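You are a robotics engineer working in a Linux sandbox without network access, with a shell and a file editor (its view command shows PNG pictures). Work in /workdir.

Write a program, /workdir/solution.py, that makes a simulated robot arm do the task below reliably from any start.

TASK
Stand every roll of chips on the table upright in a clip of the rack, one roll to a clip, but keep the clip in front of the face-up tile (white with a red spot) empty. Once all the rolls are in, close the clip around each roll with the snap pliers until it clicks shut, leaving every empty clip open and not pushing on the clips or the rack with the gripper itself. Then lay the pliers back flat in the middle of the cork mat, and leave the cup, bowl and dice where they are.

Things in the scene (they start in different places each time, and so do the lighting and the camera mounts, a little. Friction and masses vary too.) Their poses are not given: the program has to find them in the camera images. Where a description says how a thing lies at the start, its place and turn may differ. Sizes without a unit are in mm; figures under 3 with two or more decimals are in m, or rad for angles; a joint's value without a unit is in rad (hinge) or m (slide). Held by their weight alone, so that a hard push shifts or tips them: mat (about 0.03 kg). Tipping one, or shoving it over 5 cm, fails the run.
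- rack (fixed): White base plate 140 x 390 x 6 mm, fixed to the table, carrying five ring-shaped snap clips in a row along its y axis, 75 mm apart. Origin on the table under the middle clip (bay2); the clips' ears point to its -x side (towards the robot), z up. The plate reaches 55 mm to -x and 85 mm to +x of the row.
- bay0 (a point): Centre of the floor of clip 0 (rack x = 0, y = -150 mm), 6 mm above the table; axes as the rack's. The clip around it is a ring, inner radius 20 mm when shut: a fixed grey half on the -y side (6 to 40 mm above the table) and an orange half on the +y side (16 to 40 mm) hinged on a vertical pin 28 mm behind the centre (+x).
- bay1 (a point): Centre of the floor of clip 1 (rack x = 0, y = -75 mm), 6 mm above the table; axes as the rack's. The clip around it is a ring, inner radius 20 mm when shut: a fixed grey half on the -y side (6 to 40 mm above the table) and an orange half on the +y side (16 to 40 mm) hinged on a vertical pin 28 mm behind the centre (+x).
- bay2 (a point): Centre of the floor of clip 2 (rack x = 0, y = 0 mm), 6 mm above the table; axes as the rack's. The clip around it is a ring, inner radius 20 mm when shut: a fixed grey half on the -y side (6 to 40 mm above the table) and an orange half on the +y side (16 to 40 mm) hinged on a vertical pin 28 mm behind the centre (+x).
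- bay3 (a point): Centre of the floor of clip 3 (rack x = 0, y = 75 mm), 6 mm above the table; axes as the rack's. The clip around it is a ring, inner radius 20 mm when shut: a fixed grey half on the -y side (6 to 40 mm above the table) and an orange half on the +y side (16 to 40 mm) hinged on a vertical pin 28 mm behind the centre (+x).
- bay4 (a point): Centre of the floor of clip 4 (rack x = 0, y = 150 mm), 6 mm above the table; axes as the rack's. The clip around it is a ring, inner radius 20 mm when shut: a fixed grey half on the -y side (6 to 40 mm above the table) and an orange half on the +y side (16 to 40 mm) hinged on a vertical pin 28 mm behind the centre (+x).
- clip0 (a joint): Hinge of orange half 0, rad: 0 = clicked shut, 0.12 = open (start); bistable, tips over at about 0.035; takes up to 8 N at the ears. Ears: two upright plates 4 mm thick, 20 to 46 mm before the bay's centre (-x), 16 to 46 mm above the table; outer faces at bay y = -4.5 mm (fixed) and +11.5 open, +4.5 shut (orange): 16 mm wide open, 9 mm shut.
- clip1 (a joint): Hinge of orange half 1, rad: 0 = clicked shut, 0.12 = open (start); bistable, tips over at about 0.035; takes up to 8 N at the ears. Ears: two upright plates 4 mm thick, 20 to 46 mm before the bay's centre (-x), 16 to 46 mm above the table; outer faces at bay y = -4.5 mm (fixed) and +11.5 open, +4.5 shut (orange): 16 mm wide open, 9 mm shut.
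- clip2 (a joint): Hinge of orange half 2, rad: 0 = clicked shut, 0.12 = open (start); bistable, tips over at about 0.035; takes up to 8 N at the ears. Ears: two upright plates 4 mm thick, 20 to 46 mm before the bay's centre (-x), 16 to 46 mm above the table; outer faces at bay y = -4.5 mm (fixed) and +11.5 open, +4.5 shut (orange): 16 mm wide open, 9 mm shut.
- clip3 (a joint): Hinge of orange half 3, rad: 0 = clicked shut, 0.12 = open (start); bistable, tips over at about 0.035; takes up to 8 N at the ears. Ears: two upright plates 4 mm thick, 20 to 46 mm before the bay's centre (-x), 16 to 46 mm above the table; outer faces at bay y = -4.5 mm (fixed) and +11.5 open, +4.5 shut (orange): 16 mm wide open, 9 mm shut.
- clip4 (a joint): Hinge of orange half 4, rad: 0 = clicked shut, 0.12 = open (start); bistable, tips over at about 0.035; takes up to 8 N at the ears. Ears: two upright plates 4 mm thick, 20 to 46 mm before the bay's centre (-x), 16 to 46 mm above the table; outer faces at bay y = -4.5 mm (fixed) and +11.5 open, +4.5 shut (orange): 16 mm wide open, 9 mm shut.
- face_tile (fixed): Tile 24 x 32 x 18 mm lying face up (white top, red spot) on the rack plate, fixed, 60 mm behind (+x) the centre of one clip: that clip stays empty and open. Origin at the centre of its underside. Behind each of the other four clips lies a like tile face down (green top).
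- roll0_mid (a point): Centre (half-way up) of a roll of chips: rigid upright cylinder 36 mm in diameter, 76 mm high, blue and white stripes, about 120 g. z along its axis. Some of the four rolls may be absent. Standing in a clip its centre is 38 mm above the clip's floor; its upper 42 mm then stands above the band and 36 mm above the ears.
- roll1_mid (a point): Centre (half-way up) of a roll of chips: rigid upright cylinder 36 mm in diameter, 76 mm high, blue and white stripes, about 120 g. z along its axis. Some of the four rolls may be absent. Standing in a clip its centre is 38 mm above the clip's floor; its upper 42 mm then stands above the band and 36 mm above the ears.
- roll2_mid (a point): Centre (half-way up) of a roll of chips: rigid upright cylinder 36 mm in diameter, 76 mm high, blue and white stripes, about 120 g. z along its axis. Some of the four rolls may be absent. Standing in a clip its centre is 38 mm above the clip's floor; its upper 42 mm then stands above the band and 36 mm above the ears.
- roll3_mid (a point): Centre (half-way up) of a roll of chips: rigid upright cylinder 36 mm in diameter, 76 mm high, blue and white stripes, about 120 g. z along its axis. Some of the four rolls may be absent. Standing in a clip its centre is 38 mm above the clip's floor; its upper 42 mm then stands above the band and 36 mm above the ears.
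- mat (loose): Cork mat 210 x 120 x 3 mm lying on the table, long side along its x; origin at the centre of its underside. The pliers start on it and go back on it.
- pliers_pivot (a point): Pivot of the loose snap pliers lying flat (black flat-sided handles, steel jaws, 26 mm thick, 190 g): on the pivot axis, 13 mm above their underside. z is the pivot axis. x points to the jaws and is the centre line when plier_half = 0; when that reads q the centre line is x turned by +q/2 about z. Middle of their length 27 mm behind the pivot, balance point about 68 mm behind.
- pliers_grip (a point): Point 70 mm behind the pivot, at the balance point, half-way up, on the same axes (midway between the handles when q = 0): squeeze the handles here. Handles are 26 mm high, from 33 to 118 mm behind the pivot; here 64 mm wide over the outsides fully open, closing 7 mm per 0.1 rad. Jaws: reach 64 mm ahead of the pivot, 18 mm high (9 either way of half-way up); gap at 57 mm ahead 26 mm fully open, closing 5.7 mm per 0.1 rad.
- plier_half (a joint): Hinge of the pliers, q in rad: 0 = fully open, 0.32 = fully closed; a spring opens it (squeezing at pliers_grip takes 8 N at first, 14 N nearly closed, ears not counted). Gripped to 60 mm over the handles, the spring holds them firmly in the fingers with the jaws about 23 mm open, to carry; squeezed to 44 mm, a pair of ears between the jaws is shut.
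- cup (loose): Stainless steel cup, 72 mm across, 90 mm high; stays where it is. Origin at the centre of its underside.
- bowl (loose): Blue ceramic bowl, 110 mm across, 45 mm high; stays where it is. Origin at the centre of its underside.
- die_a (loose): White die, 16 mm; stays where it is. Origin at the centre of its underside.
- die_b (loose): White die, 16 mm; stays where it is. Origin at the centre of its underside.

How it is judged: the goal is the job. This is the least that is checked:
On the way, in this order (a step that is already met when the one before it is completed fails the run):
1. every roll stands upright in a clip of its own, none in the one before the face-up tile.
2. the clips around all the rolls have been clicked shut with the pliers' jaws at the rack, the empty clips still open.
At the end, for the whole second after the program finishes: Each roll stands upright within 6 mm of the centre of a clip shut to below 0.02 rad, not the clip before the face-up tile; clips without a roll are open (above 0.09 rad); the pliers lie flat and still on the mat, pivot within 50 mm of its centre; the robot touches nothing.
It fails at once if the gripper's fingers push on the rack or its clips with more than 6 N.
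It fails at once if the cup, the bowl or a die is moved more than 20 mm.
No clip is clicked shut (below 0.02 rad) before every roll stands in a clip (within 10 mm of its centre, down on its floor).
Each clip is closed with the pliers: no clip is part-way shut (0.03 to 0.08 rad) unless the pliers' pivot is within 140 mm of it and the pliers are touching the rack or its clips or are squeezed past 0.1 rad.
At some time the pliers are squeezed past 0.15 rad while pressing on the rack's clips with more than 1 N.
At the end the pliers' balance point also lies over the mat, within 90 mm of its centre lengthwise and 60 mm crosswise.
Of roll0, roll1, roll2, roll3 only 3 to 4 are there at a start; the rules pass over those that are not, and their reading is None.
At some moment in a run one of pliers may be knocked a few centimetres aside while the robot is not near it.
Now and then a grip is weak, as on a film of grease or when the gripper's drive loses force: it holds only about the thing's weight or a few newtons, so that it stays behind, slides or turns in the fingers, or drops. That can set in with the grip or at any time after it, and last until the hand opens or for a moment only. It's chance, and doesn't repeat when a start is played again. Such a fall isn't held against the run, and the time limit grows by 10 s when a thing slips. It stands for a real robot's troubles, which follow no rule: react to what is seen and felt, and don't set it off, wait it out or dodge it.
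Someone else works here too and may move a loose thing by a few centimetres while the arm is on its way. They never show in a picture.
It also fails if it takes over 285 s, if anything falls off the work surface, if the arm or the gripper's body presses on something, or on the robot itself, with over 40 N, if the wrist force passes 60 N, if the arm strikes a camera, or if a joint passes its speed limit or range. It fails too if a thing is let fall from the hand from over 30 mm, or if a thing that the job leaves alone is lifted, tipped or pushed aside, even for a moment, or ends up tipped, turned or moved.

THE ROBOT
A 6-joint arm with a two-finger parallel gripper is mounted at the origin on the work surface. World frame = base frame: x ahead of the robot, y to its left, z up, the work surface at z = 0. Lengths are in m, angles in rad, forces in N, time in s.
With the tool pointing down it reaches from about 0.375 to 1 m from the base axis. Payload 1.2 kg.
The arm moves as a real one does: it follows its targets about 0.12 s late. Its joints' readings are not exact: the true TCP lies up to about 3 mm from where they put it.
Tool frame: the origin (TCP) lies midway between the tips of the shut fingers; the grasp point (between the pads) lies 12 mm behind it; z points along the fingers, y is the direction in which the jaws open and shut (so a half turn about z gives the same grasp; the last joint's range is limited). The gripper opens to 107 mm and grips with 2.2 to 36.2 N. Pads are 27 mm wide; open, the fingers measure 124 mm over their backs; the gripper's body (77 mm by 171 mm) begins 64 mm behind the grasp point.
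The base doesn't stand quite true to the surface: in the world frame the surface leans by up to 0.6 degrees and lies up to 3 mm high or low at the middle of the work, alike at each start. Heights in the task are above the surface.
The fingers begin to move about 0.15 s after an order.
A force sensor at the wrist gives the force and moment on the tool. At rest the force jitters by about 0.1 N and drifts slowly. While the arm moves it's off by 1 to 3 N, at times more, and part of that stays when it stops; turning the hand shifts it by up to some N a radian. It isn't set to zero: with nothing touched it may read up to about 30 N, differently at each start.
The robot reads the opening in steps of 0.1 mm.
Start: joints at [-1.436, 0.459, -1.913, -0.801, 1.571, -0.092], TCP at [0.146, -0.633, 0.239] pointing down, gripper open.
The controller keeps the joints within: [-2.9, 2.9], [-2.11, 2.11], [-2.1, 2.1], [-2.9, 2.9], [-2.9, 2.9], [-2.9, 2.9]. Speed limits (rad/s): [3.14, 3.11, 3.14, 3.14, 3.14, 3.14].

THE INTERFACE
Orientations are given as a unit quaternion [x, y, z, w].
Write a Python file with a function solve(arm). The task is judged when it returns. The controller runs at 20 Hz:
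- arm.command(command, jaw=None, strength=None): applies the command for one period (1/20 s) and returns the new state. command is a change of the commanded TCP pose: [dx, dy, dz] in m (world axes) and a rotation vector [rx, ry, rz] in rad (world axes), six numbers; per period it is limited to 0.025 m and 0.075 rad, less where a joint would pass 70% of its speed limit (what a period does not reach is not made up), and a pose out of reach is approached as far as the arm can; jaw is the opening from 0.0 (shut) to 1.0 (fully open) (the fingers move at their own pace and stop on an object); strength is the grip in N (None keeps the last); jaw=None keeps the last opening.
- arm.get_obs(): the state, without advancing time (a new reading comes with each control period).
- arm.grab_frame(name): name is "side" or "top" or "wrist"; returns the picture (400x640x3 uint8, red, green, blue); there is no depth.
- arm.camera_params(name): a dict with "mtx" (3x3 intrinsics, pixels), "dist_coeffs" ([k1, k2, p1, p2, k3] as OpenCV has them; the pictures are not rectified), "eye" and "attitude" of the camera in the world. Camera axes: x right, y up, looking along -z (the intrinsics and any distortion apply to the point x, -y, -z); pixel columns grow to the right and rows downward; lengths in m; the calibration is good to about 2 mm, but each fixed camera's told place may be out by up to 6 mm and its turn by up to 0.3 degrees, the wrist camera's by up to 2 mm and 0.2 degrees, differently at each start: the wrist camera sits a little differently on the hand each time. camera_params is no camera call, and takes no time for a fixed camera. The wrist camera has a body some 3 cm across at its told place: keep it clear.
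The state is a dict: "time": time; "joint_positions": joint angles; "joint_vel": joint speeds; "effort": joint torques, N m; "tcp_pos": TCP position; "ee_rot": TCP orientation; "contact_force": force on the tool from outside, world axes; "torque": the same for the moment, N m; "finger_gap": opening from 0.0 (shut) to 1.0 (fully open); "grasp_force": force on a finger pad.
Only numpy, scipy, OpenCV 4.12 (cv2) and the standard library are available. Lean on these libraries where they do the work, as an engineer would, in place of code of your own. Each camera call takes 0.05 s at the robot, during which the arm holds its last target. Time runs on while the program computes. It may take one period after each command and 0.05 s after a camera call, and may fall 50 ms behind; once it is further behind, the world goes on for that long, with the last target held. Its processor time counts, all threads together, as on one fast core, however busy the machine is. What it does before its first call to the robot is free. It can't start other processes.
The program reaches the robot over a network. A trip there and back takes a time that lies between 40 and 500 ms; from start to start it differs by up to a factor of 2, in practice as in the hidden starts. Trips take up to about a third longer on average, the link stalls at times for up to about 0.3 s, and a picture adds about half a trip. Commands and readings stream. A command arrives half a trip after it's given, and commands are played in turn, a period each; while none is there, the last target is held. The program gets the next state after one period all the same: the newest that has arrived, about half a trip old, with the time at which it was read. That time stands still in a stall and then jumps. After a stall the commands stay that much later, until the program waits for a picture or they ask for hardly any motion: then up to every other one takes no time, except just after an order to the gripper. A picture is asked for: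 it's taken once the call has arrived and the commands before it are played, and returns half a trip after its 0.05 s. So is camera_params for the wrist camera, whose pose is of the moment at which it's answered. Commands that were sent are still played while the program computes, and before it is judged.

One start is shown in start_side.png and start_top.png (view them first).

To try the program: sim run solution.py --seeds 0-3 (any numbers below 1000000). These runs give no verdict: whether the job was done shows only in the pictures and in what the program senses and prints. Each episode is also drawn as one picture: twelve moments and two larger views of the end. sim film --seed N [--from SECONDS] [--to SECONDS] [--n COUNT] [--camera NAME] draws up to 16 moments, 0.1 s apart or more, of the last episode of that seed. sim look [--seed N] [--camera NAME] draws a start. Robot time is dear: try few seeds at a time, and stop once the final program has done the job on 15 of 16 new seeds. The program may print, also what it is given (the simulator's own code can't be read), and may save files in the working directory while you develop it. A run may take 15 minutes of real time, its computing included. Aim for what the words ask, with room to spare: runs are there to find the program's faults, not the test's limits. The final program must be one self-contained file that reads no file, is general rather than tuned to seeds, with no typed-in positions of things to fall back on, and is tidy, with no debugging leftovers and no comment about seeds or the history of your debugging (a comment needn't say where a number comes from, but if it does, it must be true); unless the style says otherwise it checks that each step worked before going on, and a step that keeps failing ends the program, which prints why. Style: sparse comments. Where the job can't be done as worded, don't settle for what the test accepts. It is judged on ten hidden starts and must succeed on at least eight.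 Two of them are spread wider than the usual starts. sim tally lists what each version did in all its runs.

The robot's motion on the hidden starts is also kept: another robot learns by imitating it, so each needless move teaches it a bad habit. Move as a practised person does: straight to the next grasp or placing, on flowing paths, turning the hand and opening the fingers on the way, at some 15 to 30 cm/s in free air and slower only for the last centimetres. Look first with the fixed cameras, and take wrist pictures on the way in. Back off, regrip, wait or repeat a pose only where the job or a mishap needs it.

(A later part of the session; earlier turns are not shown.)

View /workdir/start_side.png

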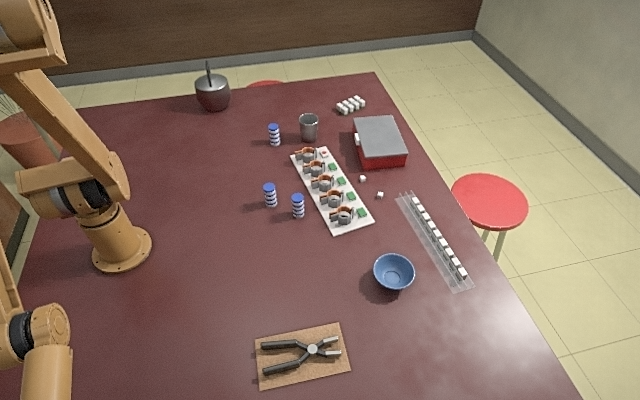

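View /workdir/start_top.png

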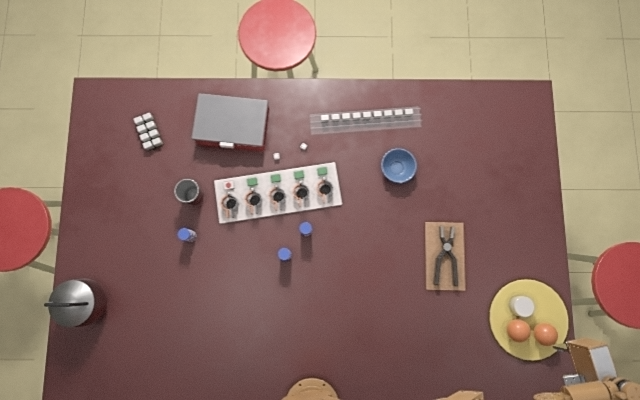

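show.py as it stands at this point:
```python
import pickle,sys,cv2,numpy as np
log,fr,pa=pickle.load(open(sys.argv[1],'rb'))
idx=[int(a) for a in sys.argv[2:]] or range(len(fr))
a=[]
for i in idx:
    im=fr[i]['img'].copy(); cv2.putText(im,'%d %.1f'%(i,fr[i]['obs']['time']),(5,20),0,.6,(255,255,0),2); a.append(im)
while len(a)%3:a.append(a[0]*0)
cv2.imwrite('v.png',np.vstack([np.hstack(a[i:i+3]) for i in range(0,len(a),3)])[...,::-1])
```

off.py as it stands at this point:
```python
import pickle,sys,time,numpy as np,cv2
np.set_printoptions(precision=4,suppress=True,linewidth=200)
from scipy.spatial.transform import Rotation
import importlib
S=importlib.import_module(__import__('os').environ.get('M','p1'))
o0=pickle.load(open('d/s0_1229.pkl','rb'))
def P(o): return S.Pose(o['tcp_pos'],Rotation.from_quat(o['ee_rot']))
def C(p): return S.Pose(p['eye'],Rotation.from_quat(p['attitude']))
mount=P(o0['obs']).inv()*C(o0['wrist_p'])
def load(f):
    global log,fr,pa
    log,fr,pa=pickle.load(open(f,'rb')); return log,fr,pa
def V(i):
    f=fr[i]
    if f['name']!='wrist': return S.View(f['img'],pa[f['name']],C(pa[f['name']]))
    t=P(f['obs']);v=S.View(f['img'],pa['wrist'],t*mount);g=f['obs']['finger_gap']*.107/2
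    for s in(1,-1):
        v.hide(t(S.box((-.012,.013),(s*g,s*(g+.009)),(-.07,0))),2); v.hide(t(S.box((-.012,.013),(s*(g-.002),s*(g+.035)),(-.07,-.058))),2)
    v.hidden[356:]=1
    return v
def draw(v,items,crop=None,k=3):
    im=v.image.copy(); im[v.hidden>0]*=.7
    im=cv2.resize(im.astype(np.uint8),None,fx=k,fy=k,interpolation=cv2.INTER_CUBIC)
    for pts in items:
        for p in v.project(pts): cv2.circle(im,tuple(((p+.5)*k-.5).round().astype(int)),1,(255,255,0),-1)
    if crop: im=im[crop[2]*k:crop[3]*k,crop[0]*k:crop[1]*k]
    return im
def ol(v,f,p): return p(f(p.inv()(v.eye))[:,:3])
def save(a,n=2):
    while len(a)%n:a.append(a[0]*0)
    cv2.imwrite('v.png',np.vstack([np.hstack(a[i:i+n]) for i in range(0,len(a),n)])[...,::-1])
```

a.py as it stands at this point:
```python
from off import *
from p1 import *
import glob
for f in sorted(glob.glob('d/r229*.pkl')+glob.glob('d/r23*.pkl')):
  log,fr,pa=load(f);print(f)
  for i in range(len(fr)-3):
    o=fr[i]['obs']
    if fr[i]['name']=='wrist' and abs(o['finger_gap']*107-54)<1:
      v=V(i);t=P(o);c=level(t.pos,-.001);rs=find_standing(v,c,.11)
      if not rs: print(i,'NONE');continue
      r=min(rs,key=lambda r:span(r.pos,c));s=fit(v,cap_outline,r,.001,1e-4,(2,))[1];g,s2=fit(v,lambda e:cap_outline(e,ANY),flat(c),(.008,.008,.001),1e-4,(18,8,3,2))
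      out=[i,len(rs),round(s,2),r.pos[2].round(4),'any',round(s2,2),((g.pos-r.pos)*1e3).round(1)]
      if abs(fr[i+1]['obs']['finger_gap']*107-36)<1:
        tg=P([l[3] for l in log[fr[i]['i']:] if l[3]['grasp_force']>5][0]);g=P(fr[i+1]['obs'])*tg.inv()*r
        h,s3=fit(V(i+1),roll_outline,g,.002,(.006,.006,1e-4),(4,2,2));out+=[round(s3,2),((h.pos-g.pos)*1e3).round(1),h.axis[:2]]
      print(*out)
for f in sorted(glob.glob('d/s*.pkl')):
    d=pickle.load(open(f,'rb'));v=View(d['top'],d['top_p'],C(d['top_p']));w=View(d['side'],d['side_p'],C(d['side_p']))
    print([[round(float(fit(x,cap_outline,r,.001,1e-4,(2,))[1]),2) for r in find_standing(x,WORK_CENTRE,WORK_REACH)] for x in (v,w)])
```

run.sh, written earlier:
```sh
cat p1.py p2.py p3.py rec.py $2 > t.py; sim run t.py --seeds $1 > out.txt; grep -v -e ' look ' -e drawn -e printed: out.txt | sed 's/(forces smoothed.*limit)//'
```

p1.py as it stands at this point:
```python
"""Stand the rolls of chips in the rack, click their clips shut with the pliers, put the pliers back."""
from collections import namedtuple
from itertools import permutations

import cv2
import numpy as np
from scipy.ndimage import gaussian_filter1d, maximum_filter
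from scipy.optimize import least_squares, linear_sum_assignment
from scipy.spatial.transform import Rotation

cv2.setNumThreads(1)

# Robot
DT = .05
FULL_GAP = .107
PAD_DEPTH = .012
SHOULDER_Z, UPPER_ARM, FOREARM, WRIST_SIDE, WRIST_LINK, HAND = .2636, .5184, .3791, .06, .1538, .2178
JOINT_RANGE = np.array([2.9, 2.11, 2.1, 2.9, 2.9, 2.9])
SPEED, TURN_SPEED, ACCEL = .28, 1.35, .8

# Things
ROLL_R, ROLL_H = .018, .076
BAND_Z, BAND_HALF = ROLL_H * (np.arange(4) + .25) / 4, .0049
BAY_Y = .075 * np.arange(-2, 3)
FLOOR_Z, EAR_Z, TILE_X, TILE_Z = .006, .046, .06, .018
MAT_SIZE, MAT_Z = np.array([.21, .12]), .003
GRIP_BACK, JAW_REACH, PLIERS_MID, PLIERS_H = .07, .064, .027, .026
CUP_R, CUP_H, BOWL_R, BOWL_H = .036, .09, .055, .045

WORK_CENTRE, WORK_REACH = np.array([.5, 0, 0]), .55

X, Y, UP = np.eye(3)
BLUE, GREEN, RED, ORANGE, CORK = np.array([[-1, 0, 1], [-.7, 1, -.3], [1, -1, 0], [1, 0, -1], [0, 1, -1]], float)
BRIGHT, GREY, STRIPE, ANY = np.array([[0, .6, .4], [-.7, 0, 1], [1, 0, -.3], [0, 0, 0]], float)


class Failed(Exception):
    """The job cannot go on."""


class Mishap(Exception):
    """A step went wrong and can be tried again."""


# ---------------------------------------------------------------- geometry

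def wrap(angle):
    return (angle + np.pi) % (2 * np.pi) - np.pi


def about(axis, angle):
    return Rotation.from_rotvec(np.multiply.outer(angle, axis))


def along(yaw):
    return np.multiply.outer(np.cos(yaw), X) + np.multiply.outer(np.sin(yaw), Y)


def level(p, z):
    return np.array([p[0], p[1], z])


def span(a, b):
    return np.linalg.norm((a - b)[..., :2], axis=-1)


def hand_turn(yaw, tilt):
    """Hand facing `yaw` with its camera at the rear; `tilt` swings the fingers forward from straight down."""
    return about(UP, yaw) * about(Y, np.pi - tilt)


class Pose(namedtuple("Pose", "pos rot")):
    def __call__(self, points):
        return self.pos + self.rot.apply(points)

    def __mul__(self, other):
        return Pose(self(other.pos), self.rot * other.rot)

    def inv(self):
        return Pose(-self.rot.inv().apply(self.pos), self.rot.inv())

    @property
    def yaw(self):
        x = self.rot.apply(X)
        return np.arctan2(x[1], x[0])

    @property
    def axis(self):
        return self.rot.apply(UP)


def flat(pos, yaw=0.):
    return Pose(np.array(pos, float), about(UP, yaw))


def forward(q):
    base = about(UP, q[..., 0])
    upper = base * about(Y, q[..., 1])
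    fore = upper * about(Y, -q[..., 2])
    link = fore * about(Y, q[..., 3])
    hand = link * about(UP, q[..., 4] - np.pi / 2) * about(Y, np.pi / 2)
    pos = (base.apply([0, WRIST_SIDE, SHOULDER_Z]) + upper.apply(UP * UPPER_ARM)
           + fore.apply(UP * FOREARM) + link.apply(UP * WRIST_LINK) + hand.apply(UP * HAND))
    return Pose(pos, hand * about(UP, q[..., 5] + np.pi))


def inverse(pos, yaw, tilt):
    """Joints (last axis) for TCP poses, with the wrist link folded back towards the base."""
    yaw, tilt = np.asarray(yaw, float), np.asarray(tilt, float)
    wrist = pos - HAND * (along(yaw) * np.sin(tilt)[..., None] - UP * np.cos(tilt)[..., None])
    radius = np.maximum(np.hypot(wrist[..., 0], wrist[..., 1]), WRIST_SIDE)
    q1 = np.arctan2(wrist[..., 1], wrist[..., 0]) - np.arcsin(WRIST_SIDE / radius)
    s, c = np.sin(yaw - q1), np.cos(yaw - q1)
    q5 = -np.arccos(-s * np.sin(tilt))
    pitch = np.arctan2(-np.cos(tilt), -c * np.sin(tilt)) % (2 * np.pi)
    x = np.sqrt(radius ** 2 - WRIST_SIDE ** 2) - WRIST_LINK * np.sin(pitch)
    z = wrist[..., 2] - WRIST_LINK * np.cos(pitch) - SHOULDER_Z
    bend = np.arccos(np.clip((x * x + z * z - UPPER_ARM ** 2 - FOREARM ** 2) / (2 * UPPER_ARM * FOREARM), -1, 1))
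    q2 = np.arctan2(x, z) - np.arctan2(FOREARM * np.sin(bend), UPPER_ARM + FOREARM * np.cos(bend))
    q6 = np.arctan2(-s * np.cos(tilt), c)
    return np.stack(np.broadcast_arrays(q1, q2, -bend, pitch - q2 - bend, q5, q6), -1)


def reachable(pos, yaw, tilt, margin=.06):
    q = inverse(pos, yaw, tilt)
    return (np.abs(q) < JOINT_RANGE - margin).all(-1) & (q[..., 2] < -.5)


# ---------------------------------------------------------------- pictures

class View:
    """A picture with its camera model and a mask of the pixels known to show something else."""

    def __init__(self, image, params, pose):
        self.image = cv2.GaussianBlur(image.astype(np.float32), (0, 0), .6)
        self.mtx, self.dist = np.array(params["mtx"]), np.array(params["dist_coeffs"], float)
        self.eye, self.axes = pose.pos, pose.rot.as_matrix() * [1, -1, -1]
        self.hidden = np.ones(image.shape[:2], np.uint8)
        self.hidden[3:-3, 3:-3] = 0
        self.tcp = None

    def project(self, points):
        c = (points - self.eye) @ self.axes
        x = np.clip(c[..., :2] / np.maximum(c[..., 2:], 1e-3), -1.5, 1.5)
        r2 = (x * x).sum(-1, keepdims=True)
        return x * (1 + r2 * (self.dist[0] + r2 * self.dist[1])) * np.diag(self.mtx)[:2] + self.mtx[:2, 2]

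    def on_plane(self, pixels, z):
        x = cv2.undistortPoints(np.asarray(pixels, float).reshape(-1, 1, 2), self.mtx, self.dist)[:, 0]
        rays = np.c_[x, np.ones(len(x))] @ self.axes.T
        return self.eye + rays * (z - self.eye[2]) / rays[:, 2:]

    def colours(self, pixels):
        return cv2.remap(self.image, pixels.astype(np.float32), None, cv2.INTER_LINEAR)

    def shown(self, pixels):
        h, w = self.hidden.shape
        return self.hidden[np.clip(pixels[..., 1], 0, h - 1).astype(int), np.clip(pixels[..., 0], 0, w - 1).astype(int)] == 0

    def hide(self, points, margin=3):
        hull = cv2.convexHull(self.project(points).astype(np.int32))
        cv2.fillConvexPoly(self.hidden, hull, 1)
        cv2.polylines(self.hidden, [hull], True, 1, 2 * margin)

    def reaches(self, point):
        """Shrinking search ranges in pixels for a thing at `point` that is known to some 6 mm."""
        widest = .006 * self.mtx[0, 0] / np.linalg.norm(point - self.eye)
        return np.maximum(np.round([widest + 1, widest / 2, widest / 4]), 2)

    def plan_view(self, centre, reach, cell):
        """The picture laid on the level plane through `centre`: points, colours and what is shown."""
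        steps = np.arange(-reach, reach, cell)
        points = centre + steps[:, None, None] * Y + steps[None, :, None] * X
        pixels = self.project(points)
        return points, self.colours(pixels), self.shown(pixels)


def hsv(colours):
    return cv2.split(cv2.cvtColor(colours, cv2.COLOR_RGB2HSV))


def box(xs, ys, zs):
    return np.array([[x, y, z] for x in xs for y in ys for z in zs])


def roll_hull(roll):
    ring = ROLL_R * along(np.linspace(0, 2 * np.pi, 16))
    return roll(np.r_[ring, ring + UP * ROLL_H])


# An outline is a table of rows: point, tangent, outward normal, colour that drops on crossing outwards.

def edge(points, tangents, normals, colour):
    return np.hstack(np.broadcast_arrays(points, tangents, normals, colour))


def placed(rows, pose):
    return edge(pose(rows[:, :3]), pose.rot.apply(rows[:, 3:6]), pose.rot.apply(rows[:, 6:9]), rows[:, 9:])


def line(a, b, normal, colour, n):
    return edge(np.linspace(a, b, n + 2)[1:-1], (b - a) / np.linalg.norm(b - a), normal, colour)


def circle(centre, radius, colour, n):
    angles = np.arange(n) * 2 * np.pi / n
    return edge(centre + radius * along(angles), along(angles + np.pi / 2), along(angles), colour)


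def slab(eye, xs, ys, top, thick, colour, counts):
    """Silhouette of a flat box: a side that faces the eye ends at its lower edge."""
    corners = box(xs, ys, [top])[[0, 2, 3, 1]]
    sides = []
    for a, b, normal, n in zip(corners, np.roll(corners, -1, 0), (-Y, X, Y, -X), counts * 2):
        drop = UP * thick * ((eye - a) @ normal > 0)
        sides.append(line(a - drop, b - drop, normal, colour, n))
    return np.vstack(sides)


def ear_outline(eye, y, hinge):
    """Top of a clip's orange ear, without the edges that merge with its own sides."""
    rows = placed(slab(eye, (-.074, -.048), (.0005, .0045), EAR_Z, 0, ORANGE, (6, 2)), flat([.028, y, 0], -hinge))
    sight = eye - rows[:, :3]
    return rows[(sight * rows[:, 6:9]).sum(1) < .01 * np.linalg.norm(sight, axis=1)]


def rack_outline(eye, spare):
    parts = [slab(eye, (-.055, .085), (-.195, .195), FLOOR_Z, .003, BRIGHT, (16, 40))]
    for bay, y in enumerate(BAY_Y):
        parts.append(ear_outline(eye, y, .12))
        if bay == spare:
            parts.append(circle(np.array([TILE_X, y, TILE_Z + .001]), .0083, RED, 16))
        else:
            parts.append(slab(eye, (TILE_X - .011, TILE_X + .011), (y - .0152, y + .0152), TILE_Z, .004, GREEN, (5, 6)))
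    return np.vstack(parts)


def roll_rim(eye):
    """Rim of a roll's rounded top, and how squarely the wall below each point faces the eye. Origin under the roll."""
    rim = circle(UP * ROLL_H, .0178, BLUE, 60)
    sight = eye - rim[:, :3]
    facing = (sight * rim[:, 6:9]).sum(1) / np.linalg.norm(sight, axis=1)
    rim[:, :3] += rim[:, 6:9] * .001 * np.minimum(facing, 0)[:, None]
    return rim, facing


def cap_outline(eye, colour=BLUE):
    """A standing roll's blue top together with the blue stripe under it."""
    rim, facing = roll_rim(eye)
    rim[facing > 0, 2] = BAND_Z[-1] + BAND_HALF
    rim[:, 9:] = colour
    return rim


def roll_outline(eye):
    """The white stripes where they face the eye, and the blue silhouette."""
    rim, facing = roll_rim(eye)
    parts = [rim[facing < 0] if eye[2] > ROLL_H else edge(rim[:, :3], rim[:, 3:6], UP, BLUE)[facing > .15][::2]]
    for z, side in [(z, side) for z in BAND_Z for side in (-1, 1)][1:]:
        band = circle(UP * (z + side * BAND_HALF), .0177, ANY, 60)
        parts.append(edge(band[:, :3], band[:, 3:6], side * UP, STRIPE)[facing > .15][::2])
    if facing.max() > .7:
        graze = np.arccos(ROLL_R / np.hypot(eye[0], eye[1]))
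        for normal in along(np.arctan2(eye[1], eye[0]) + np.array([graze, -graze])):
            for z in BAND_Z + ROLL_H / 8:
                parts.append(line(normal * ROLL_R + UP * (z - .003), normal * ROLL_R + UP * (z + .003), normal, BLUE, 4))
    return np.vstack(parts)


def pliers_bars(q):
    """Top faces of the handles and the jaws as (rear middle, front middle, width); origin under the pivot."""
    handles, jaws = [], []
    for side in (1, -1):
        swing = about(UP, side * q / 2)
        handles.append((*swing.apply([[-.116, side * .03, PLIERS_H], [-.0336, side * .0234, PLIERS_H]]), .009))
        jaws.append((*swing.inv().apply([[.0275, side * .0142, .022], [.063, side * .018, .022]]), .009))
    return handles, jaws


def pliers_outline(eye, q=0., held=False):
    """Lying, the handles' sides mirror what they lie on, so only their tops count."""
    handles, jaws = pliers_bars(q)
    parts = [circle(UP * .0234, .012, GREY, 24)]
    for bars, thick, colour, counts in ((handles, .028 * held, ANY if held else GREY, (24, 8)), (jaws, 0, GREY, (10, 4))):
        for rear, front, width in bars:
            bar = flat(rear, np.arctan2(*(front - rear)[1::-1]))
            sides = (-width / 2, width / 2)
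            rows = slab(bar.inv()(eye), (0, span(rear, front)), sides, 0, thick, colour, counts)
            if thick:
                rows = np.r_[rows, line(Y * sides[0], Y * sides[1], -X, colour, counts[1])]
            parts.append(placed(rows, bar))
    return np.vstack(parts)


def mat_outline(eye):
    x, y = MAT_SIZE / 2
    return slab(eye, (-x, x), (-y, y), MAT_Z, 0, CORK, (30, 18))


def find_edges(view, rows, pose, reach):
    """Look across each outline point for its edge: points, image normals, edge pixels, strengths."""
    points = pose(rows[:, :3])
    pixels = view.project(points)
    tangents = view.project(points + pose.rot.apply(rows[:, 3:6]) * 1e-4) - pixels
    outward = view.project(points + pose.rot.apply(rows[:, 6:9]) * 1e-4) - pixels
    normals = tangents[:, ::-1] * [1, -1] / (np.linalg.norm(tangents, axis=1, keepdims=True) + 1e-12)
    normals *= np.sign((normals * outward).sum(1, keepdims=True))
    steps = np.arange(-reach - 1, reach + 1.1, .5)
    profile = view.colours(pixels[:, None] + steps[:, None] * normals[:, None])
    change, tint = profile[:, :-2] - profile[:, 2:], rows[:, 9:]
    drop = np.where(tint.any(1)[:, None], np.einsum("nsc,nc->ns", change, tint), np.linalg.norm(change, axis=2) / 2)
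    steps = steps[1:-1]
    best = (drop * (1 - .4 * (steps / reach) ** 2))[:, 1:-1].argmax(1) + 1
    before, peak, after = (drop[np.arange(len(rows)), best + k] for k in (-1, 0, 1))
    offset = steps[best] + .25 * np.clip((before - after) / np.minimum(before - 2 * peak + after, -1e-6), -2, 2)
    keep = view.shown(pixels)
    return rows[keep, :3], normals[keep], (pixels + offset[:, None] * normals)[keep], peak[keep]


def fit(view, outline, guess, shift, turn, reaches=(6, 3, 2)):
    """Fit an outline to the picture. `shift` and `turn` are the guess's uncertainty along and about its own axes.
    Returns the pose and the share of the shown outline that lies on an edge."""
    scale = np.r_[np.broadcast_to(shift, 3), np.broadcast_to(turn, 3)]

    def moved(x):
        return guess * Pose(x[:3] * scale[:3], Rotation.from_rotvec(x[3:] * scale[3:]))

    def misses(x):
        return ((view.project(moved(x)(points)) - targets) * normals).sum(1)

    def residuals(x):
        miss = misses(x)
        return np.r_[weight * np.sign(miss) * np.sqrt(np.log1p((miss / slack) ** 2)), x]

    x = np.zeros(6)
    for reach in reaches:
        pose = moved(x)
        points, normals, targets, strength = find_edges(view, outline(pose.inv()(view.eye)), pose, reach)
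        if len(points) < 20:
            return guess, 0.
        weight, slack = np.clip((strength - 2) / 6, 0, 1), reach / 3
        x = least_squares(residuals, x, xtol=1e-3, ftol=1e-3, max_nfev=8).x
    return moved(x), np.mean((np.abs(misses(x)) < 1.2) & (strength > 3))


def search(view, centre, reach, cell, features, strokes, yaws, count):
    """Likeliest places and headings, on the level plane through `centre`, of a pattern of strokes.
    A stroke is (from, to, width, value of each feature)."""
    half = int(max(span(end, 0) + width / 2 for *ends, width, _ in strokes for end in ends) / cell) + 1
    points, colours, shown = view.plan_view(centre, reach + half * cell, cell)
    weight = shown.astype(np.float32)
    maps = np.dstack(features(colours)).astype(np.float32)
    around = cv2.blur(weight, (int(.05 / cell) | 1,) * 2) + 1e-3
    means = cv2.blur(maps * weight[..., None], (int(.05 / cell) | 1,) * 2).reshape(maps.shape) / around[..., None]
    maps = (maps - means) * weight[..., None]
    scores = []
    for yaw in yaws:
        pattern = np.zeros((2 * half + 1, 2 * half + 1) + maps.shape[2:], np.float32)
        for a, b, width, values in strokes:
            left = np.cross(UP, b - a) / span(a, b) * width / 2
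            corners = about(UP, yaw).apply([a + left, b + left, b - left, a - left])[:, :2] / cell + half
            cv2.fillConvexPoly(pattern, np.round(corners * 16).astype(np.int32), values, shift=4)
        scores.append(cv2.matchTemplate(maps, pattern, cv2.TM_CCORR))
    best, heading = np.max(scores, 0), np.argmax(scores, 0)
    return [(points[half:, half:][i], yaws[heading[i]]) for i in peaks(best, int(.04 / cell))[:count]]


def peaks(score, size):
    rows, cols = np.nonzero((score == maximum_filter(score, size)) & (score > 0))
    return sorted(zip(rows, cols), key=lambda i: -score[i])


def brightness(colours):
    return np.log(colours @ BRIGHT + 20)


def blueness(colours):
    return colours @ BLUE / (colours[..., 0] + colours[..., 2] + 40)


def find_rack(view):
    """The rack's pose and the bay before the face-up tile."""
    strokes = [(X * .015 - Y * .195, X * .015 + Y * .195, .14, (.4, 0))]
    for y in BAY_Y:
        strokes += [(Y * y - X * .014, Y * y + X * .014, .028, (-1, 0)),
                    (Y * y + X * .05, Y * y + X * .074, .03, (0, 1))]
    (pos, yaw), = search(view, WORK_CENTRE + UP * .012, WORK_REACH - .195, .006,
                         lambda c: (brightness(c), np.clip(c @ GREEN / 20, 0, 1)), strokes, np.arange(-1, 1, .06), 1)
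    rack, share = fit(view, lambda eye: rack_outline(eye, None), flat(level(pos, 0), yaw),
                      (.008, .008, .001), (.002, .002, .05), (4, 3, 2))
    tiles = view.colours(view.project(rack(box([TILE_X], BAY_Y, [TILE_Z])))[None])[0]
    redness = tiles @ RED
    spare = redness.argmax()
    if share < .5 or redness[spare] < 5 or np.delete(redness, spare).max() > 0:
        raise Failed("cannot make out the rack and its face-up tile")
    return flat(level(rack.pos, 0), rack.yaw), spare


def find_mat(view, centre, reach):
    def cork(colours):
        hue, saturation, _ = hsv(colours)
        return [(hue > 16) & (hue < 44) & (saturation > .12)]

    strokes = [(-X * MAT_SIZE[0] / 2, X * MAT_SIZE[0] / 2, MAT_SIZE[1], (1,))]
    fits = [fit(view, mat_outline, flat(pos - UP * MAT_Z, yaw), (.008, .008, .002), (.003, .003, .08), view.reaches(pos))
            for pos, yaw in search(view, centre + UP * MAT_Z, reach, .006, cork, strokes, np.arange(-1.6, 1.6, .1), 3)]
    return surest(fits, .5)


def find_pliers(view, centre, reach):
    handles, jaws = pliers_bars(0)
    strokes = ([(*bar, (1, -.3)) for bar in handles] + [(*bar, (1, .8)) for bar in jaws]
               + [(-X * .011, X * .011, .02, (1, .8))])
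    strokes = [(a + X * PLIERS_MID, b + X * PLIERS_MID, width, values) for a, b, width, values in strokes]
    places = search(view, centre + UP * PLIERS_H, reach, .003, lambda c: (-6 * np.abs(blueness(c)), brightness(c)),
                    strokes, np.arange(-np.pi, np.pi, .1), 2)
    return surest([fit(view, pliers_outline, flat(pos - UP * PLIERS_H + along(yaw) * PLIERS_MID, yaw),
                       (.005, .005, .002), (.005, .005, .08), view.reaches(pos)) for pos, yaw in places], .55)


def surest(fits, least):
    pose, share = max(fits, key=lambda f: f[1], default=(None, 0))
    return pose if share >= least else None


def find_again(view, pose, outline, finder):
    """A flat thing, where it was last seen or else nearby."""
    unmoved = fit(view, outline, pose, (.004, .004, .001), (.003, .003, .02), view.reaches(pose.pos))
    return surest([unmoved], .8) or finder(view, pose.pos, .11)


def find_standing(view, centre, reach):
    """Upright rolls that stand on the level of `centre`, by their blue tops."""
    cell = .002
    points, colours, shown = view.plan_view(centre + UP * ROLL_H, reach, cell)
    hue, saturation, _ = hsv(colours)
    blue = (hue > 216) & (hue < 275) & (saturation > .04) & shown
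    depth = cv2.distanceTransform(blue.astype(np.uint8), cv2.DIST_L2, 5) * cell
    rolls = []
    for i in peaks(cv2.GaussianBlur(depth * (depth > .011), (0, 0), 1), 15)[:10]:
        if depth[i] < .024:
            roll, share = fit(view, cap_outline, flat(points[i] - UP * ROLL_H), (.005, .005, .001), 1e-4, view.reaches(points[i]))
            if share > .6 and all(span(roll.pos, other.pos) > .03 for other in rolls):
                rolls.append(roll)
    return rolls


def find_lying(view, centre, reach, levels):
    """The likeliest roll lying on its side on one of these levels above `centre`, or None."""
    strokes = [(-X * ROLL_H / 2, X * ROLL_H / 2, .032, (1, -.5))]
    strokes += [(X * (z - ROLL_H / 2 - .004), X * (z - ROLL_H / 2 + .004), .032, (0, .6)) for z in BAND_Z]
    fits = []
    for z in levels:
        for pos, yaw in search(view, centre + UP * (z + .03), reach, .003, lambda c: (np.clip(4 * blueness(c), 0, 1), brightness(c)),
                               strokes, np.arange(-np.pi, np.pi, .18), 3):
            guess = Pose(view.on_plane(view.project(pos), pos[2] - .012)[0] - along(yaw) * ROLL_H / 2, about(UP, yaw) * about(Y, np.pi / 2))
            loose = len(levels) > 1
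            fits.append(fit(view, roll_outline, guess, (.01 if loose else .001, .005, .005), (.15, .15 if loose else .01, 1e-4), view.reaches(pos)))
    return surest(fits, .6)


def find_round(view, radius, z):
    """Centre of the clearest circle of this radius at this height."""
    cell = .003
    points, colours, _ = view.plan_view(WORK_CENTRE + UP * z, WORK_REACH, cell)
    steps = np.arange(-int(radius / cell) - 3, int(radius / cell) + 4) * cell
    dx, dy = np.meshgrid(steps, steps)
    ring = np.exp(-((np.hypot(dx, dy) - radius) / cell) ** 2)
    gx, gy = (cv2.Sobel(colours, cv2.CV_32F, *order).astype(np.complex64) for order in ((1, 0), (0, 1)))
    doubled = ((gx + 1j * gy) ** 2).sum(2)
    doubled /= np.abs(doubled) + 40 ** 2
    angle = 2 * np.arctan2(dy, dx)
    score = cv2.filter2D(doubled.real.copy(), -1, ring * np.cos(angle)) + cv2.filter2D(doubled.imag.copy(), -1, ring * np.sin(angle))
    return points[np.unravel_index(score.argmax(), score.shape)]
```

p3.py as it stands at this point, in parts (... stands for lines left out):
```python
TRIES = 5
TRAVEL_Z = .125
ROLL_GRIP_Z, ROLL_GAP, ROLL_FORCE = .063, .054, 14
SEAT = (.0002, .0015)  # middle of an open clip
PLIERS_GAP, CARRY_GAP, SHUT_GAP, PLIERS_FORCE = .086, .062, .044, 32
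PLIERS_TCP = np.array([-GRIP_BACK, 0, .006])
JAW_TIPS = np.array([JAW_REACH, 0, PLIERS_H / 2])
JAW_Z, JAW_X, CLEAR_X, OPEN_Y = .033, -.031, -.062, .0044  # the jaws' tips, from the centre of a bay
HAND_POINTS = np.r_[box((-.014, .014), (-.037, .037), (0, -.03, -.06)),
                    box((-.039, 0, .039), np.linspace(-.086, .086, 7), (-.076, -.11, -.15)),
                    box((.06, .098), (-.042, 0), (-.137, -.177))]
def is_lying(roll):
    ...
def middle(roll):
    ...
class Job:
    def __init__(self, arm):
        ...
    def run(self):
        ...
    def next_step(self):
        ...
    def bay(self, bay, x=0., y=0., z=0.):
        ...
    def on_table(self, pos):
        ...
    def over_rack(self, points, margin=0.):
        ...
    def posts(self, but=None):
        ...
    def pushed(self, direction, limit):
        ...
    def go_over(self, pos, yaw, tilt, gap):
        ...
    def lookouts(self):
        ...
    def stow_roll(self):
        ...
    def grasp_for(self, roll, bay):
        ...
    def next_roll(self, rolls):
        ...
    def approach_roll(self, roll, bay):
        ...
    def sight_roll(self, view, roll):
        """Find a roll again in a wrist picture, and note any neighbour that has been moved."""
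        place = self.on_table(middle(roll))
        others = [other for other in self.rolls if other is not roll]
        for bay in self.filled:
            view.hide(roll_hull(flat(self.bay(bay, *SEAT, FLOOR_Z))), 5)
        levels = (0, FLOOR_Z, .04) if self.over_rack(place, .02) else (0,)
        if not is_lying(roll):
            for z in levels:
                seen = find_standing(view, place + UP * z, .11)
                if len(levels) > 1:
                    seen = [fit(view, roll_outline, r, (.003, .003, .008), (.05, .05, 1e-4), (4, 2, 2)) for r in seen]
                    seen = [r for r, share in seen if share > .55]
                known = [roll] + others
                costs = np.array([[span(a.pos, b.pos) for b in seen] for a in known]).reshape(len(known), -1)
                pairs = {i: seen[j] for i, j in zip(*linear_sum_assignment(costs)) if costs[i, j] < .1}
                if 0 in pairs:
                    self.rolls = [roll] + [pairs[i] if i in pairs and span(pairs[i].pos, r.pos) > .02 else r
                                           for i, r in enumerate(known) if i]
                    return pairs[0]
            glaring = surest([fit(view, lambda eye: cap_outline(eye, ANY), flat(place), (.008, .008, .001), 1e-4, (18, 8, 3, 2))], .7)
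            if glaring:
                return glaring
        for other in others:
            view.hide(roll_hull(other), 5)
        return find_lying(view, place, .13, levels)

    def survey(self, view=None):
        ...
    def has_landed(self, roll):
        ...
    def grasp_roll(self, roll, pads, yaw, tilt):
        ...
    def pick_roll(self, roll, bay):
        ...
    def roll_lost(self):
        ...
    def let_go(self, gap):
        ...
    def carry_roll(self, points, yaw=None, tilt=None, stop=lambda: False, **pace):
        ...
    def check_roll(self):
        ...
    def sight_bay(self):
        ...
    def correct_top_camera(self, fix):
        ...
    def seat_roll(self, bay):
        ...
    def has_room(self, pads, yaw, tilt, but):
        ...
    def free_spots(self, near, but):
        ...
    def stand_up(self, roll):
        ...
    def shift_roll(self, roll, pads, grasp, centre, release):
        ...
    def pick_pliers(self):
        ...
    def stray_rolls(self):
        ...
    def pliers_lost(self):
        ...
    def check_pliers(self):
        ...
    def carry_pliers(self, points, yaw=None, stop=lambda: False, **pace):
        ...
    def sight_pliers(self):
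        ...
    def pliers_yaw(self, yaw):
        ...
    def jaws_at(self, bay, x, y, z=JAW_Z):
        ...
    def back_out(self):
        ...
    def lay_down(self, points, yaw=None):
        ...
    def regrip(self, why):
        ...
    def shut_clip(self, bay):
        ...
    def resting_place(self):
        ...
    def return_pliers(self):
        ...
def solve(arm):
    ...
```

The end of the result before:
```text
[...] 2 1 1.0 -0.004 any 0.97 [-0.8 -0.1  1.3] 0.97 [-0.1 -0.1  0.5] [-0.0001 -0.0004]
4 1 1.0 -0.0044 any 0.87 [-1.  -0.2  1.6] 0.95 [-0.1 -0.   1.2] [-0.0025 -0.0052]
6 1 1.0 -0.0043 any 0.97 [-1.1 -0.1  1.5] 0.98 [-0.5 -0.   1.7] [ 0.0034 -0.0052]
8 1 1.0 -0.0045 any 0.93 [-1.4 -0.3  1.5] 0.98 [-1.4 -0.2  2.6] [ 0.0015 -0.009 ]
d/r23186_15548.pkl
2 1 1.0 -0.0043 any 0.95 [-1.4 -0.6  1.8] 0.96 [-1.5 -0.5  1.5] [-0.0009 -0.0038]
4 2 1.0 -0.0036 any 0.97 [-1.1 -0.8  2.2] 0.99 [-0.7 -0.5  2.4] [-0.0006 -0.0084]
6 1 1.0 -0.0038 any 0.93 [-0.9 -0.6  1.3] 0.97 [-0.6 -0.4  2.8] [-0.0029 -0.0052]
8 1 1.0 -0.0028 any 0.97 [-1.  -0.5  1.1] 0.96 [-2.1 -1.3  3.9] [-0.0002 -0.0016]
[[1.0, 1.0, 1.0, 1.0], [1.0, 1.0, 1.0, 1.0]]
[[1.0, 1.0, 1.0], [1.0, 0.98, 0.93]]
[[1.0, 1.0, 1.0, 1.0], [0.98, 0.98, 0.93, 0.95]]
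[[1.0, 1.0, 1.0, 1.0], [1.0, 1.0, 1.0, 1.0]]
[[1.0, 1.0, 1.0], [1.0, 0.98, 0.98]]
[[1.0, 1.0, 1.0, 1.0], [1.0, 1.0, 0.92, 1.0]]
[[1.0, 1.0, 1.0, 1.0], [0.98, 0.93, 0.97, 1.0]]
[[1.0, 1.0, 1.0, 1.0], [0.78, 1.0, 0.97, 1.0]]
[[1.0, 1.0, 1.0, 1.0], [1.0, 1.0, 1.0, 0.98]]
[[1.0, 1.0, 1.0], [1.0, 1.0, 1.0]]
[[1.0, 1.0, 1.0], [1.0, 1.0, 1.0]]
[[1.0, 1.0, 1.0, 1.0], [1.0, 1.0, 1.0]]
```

```bash
cd /workdir; sed -i 's/rim = circle(UP \* ROLL_H, .0178/rim = circle(UP * ROLL_H, .0177/; s/(.005, .005, .001), 1e-4, view.reaches(points/(.005, .005, .0003), 1e-4, view.reaches(points/' p1.py; sed -i 's/flat(place), (.008, .008, .001)/flat(place), (.008, .008, .0003)/' p3.py
cat > tam1.py <<'E'

_T=dict(n=None,d=None)
def _tamper(s,j,st):
    job=_R[1]
    if not s.log: return j,st
    o=s.log[-1][3]
    if _T['d'] is None: _T['d']=int(np.random.default_rng(int(abs(o['contact_force'][0])*1e5)).integers(6,26)); print('delay',_T['d'])
    if _T['n'] is None and len(job.filled)==1 and o['grasp_force']>5 and job.held is not None and len(job.rolls)==job.total-2: _T['n']=0
    if _T['n'] is not None:
        _T['n']+=1
        if _T['n']==_T['d']: note('DROP'); return .42,st
        if _T['n']==_T['d']+3: return 0,st
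    if len(job.filled)>=2: raise Failed('test over')
    return j,st
_ns=Job.next_step
E
sed -i 's/^    note(.END.)/    note("END"); globals()["_tamper"]=lambda s,j,st:(j,st)/' rec.py
sh run.sh 7,8,9,10 tam1.py
```

```text
seed 7: ran (44.73 s, 2.73 s of it while the program computed)
  peaks : {'wrist_N': 2.24, 'joint_speed': 0.36}; upsets: ['pliers knocked at 11.9 s']
    0.0 #1 rack [0.5874 0.1362 0.    ] 0.3506 4 [array([0.3897, 0.1726]), array([0.4511, 0.1446]), array([0.5154, 0.0365]), array([ 0.4468, -0.1076])]
    delay 15
    6.5 #2 roll [ 0.2281 -0.0581 -0.2934] [0. 0. 1.]
    9.6 #3 held 0.9302 [-0.4281 -0.49    1.3576] [-0.0022 -0.0042  1.    ]
    9.6 #3 rack 0.0 0.9929 [ 0.7006 -1.1331  0.074 ] [0.5881 0.135  0.0001] 0.3532 [-0.0034 -0.0069  1.    ]
    9.6 #3 shift [  0.6327  -1.5025 -29.3549] 0.0015
    12.4 #4 roll [-0.7886  1.7303 -1.2159] [0. 0. 1.]
    14.8 #4 DROP
    15.6 s: a roll slipped from the fingers
    16.6 s: a roll is not where it was
    19.5 #7 survey [(array([0.6209, 0.1185, 0.038 ]), np.False_), (array([0.3902, 0.1715, 0.038 ]), np.False_), (array([0.4518, 0.1434, 0.038 ]), np.False_)]
    22.7 s: a roll is not where it was
    25.6 #9 survey [(array([0.6214, 0.1187, 0.038 ]), np.False_), (array([0.3904, 0.1717, 0.038 ]), np.False_), (array([0.4518, 0.1435, 0.038 ]), np.False_)]
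    28.8 s: a roll is not where it was
    31.8 #11 survey [(array([0.6213, 0.1185, 0.038 ]), np.False_), (array([0.3903, 0.1717, 0.038 ]), np.False_), (array([0.4519, 0.1435, 0.038 ]), np.False_)]
    34.9 s: a roll is not where it was
    37.7 #13 survey [(array([0.6212, 0.1181, 0.038 ]), np.False_), (array([0.3903, 0.1715, 0.038 ]), np.False_), (array([0.452 , 0.1436, 0.038 ]), np.False_)]
    40.9 s: a roll is not where it was
    Stopped: a step keeps failing: a roll is not where it was
    40.7 #14 END
    LOG /workdir/d/r23290_21894.pkl
seed 8: ran (23.38 s, 0.62 s of it while the program computed)
  peaks : {'wrist_N': 2.12, 'joint_speed': 0.37}; upsets: ['roll0 was moved 16 mm at 5.7 s']
    0.0 #1 rack [0.6503 0.1051 0.    ] 0.0362 0 [array([ 0.5221, -0.0077]), array([0.38  , 0.2505]), array([ 0.4567, -0.1324]), array([0.4746, 0.0719])]
    delay 8
    6.4 #2 roll [ 8.1721 13.7405 -0.35  ] [0. 0. 1.]
    9.7 #3 held 0.9681 [-0.8117 -0.658   2.4056] [ 0.0016 -0.0043  1.    ]
    9.7 #3 rack 0.05 0.9946 [-0.4114  0.8273 -0.3637] [ 0.6498  0.1059 -0.0004] 0.0429 [-0.0035 -0.0079  1.    ]
    9.7 #3 shift [ -0.9919   0.3424 -28.5693] 0.0046
    12.5 #4 roll [ 0.0289  0.3918 -1.9156] [0. 0. 1.]
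    14.2 #4 DROP
    14.8 s: a roll slipped from the fingers
    15.5 #5 roll [-29.023  -17.4632  -0.15  ] [-0.  0.  1.]
    18.4 #6 held 0.9785 [-0.1803  0.1983 -0.516 ] [-0.0031 -0.004   1.    ]
    18.4 #6 rack 0.05 0.9646 [0.2348 0.1321 0.1263] [ 0.6501  0.106  -0.0002] 0.0431 [-0.0031 -0.0096  0.9999]
    18.4 #6 shift [  0.2729   0.1571 -30.3948] -0.0004
    Stopped: test over
    19.9 #6 END
    LOG /workdir/d/r23261_21898.pkl
seed 9: ran (19.81 s, 0.53 s of it while the program computed)
  peaks : {'wrist_N': 2.44, 'joint_speed': 0.37}; upsets: ['roll0 was moved 22 mm at 5.9 s']
    0.0 #1 rack [0.5891 0.0901 0.    ] 0.4352 3 [array([ 0.5094, -0.0678]), array([ 0.4537, -0.0219]), array([0.4182, 0.2695])]
    delay 24
    6.6 #2 roll [-27.1429 -14.4359  -0.2485] [-0. -0.  1.]
    9.6 #3 held 0.9341 [-0.9039  0.5036  1.535 ] [-0.0023 -0.0001  1.    ]
    9.6 #3 rack 0.0 0.9572 [-7.6087 -4.6136 -0.4281] [ 0.5815  0.0855 -0.0004] 0.4419 [ 0.003 -0.006  1.   ]
    9.6 #3 shift [ -7.8538  -4.9487 -29.3896] -0.0026
    12.6 #4 roll [-0.2838  0.8455 -0.9933] [0. 0. 1.]
    15.1 #4 DROP
    15.7 s: a roll slipped from the fingers
    16.4 #6 roll [0.023  1.9801 1.9645] [-0.0045  0.025   0.9997]
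    Stopped: test over
    16.4 #6 END
    LOG /workdir/d/r23260_21901.pkl
seed 10: ran (23.43 s, 0.6 s of it while the program computed)
  peaks : {'wrist_N': 2.04, 'joint_speed': 0.35}
    0.0 #1 rack [0.5765 0.073  0.    ] -0.3742 2 [array([0.4399, 0.1173]), array([0.4373, 0.0366]), array([0.4994, 0.3592])]
    delay 6
    6.8 #2 roll [-0.0919 -3.3973 -0.3176] [ 0. -0.  1.]
    9.5 #3 held 0.9882 [-0.4598 -1.2214  1.8226] [ 0.0023 -0.0062  1.    ]
    9.5 #3 rack 0.0 0.9839 [ 0.6171 -2.3304 -1.8701] [ 0.5771  0.0706 -0.0019] -0.3651 [-0.0027 -0.0055  1.    ]
    9.5 #3 shift [  0.5611  -2.8198 -30.4985] 0.0041
    12.4 #4 roll [ 0.4547  0.3678 -2.1484] [ 0. -0.  1.]
    14.1 #4 DROP
    14.6 s: a roll slipped from the fingers
    15.3 #5 roll [-21.4291  -3.3775  -0.0996] [ 0. -0.  1.]
    18.2 #6 held 1.0 [ 0.1117  0.211  -0.8469] [-0.0006 -0.004   1.    ]
    18.2 #6 rack 0.0 0.9754 [ 0.9584  0.1092 -0.0555] [ 0.5781  0.0707 -0.0019] -0.3642 [-0.0013 -0.0082  1.    ]
    18.2 #6 shift [  1.0878  -0.002  -30.7539] -0.0019
    Stopped: test over
    19.7 #6 END
    LOG /workdir/d/r23261_21899.pkl
4 run
```

```bash
cd /workdir; python3 show.py d/r23290_21894.pkl 5 6 7 8 10 16; cat > a.py <<'E'
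from off import *
from p1 import *
log,fr,pa=load('d/r23290_21894.pkl')
for i in(6,8):
  v=V(i);c=np.array([.62,.118,0])
  for z in (0,.006,.02,.04,.05):
    for r in find_standing(v,c+UP*z,.06):
        p,s=fit(v,roll_outline,r,(.003,.003,.008),(.05,.05,1e-4),(4,2,2));print(i,z,r.pos,s,p.pos,p.axis)
E
python3 a.py
```

View /workdir/v.png

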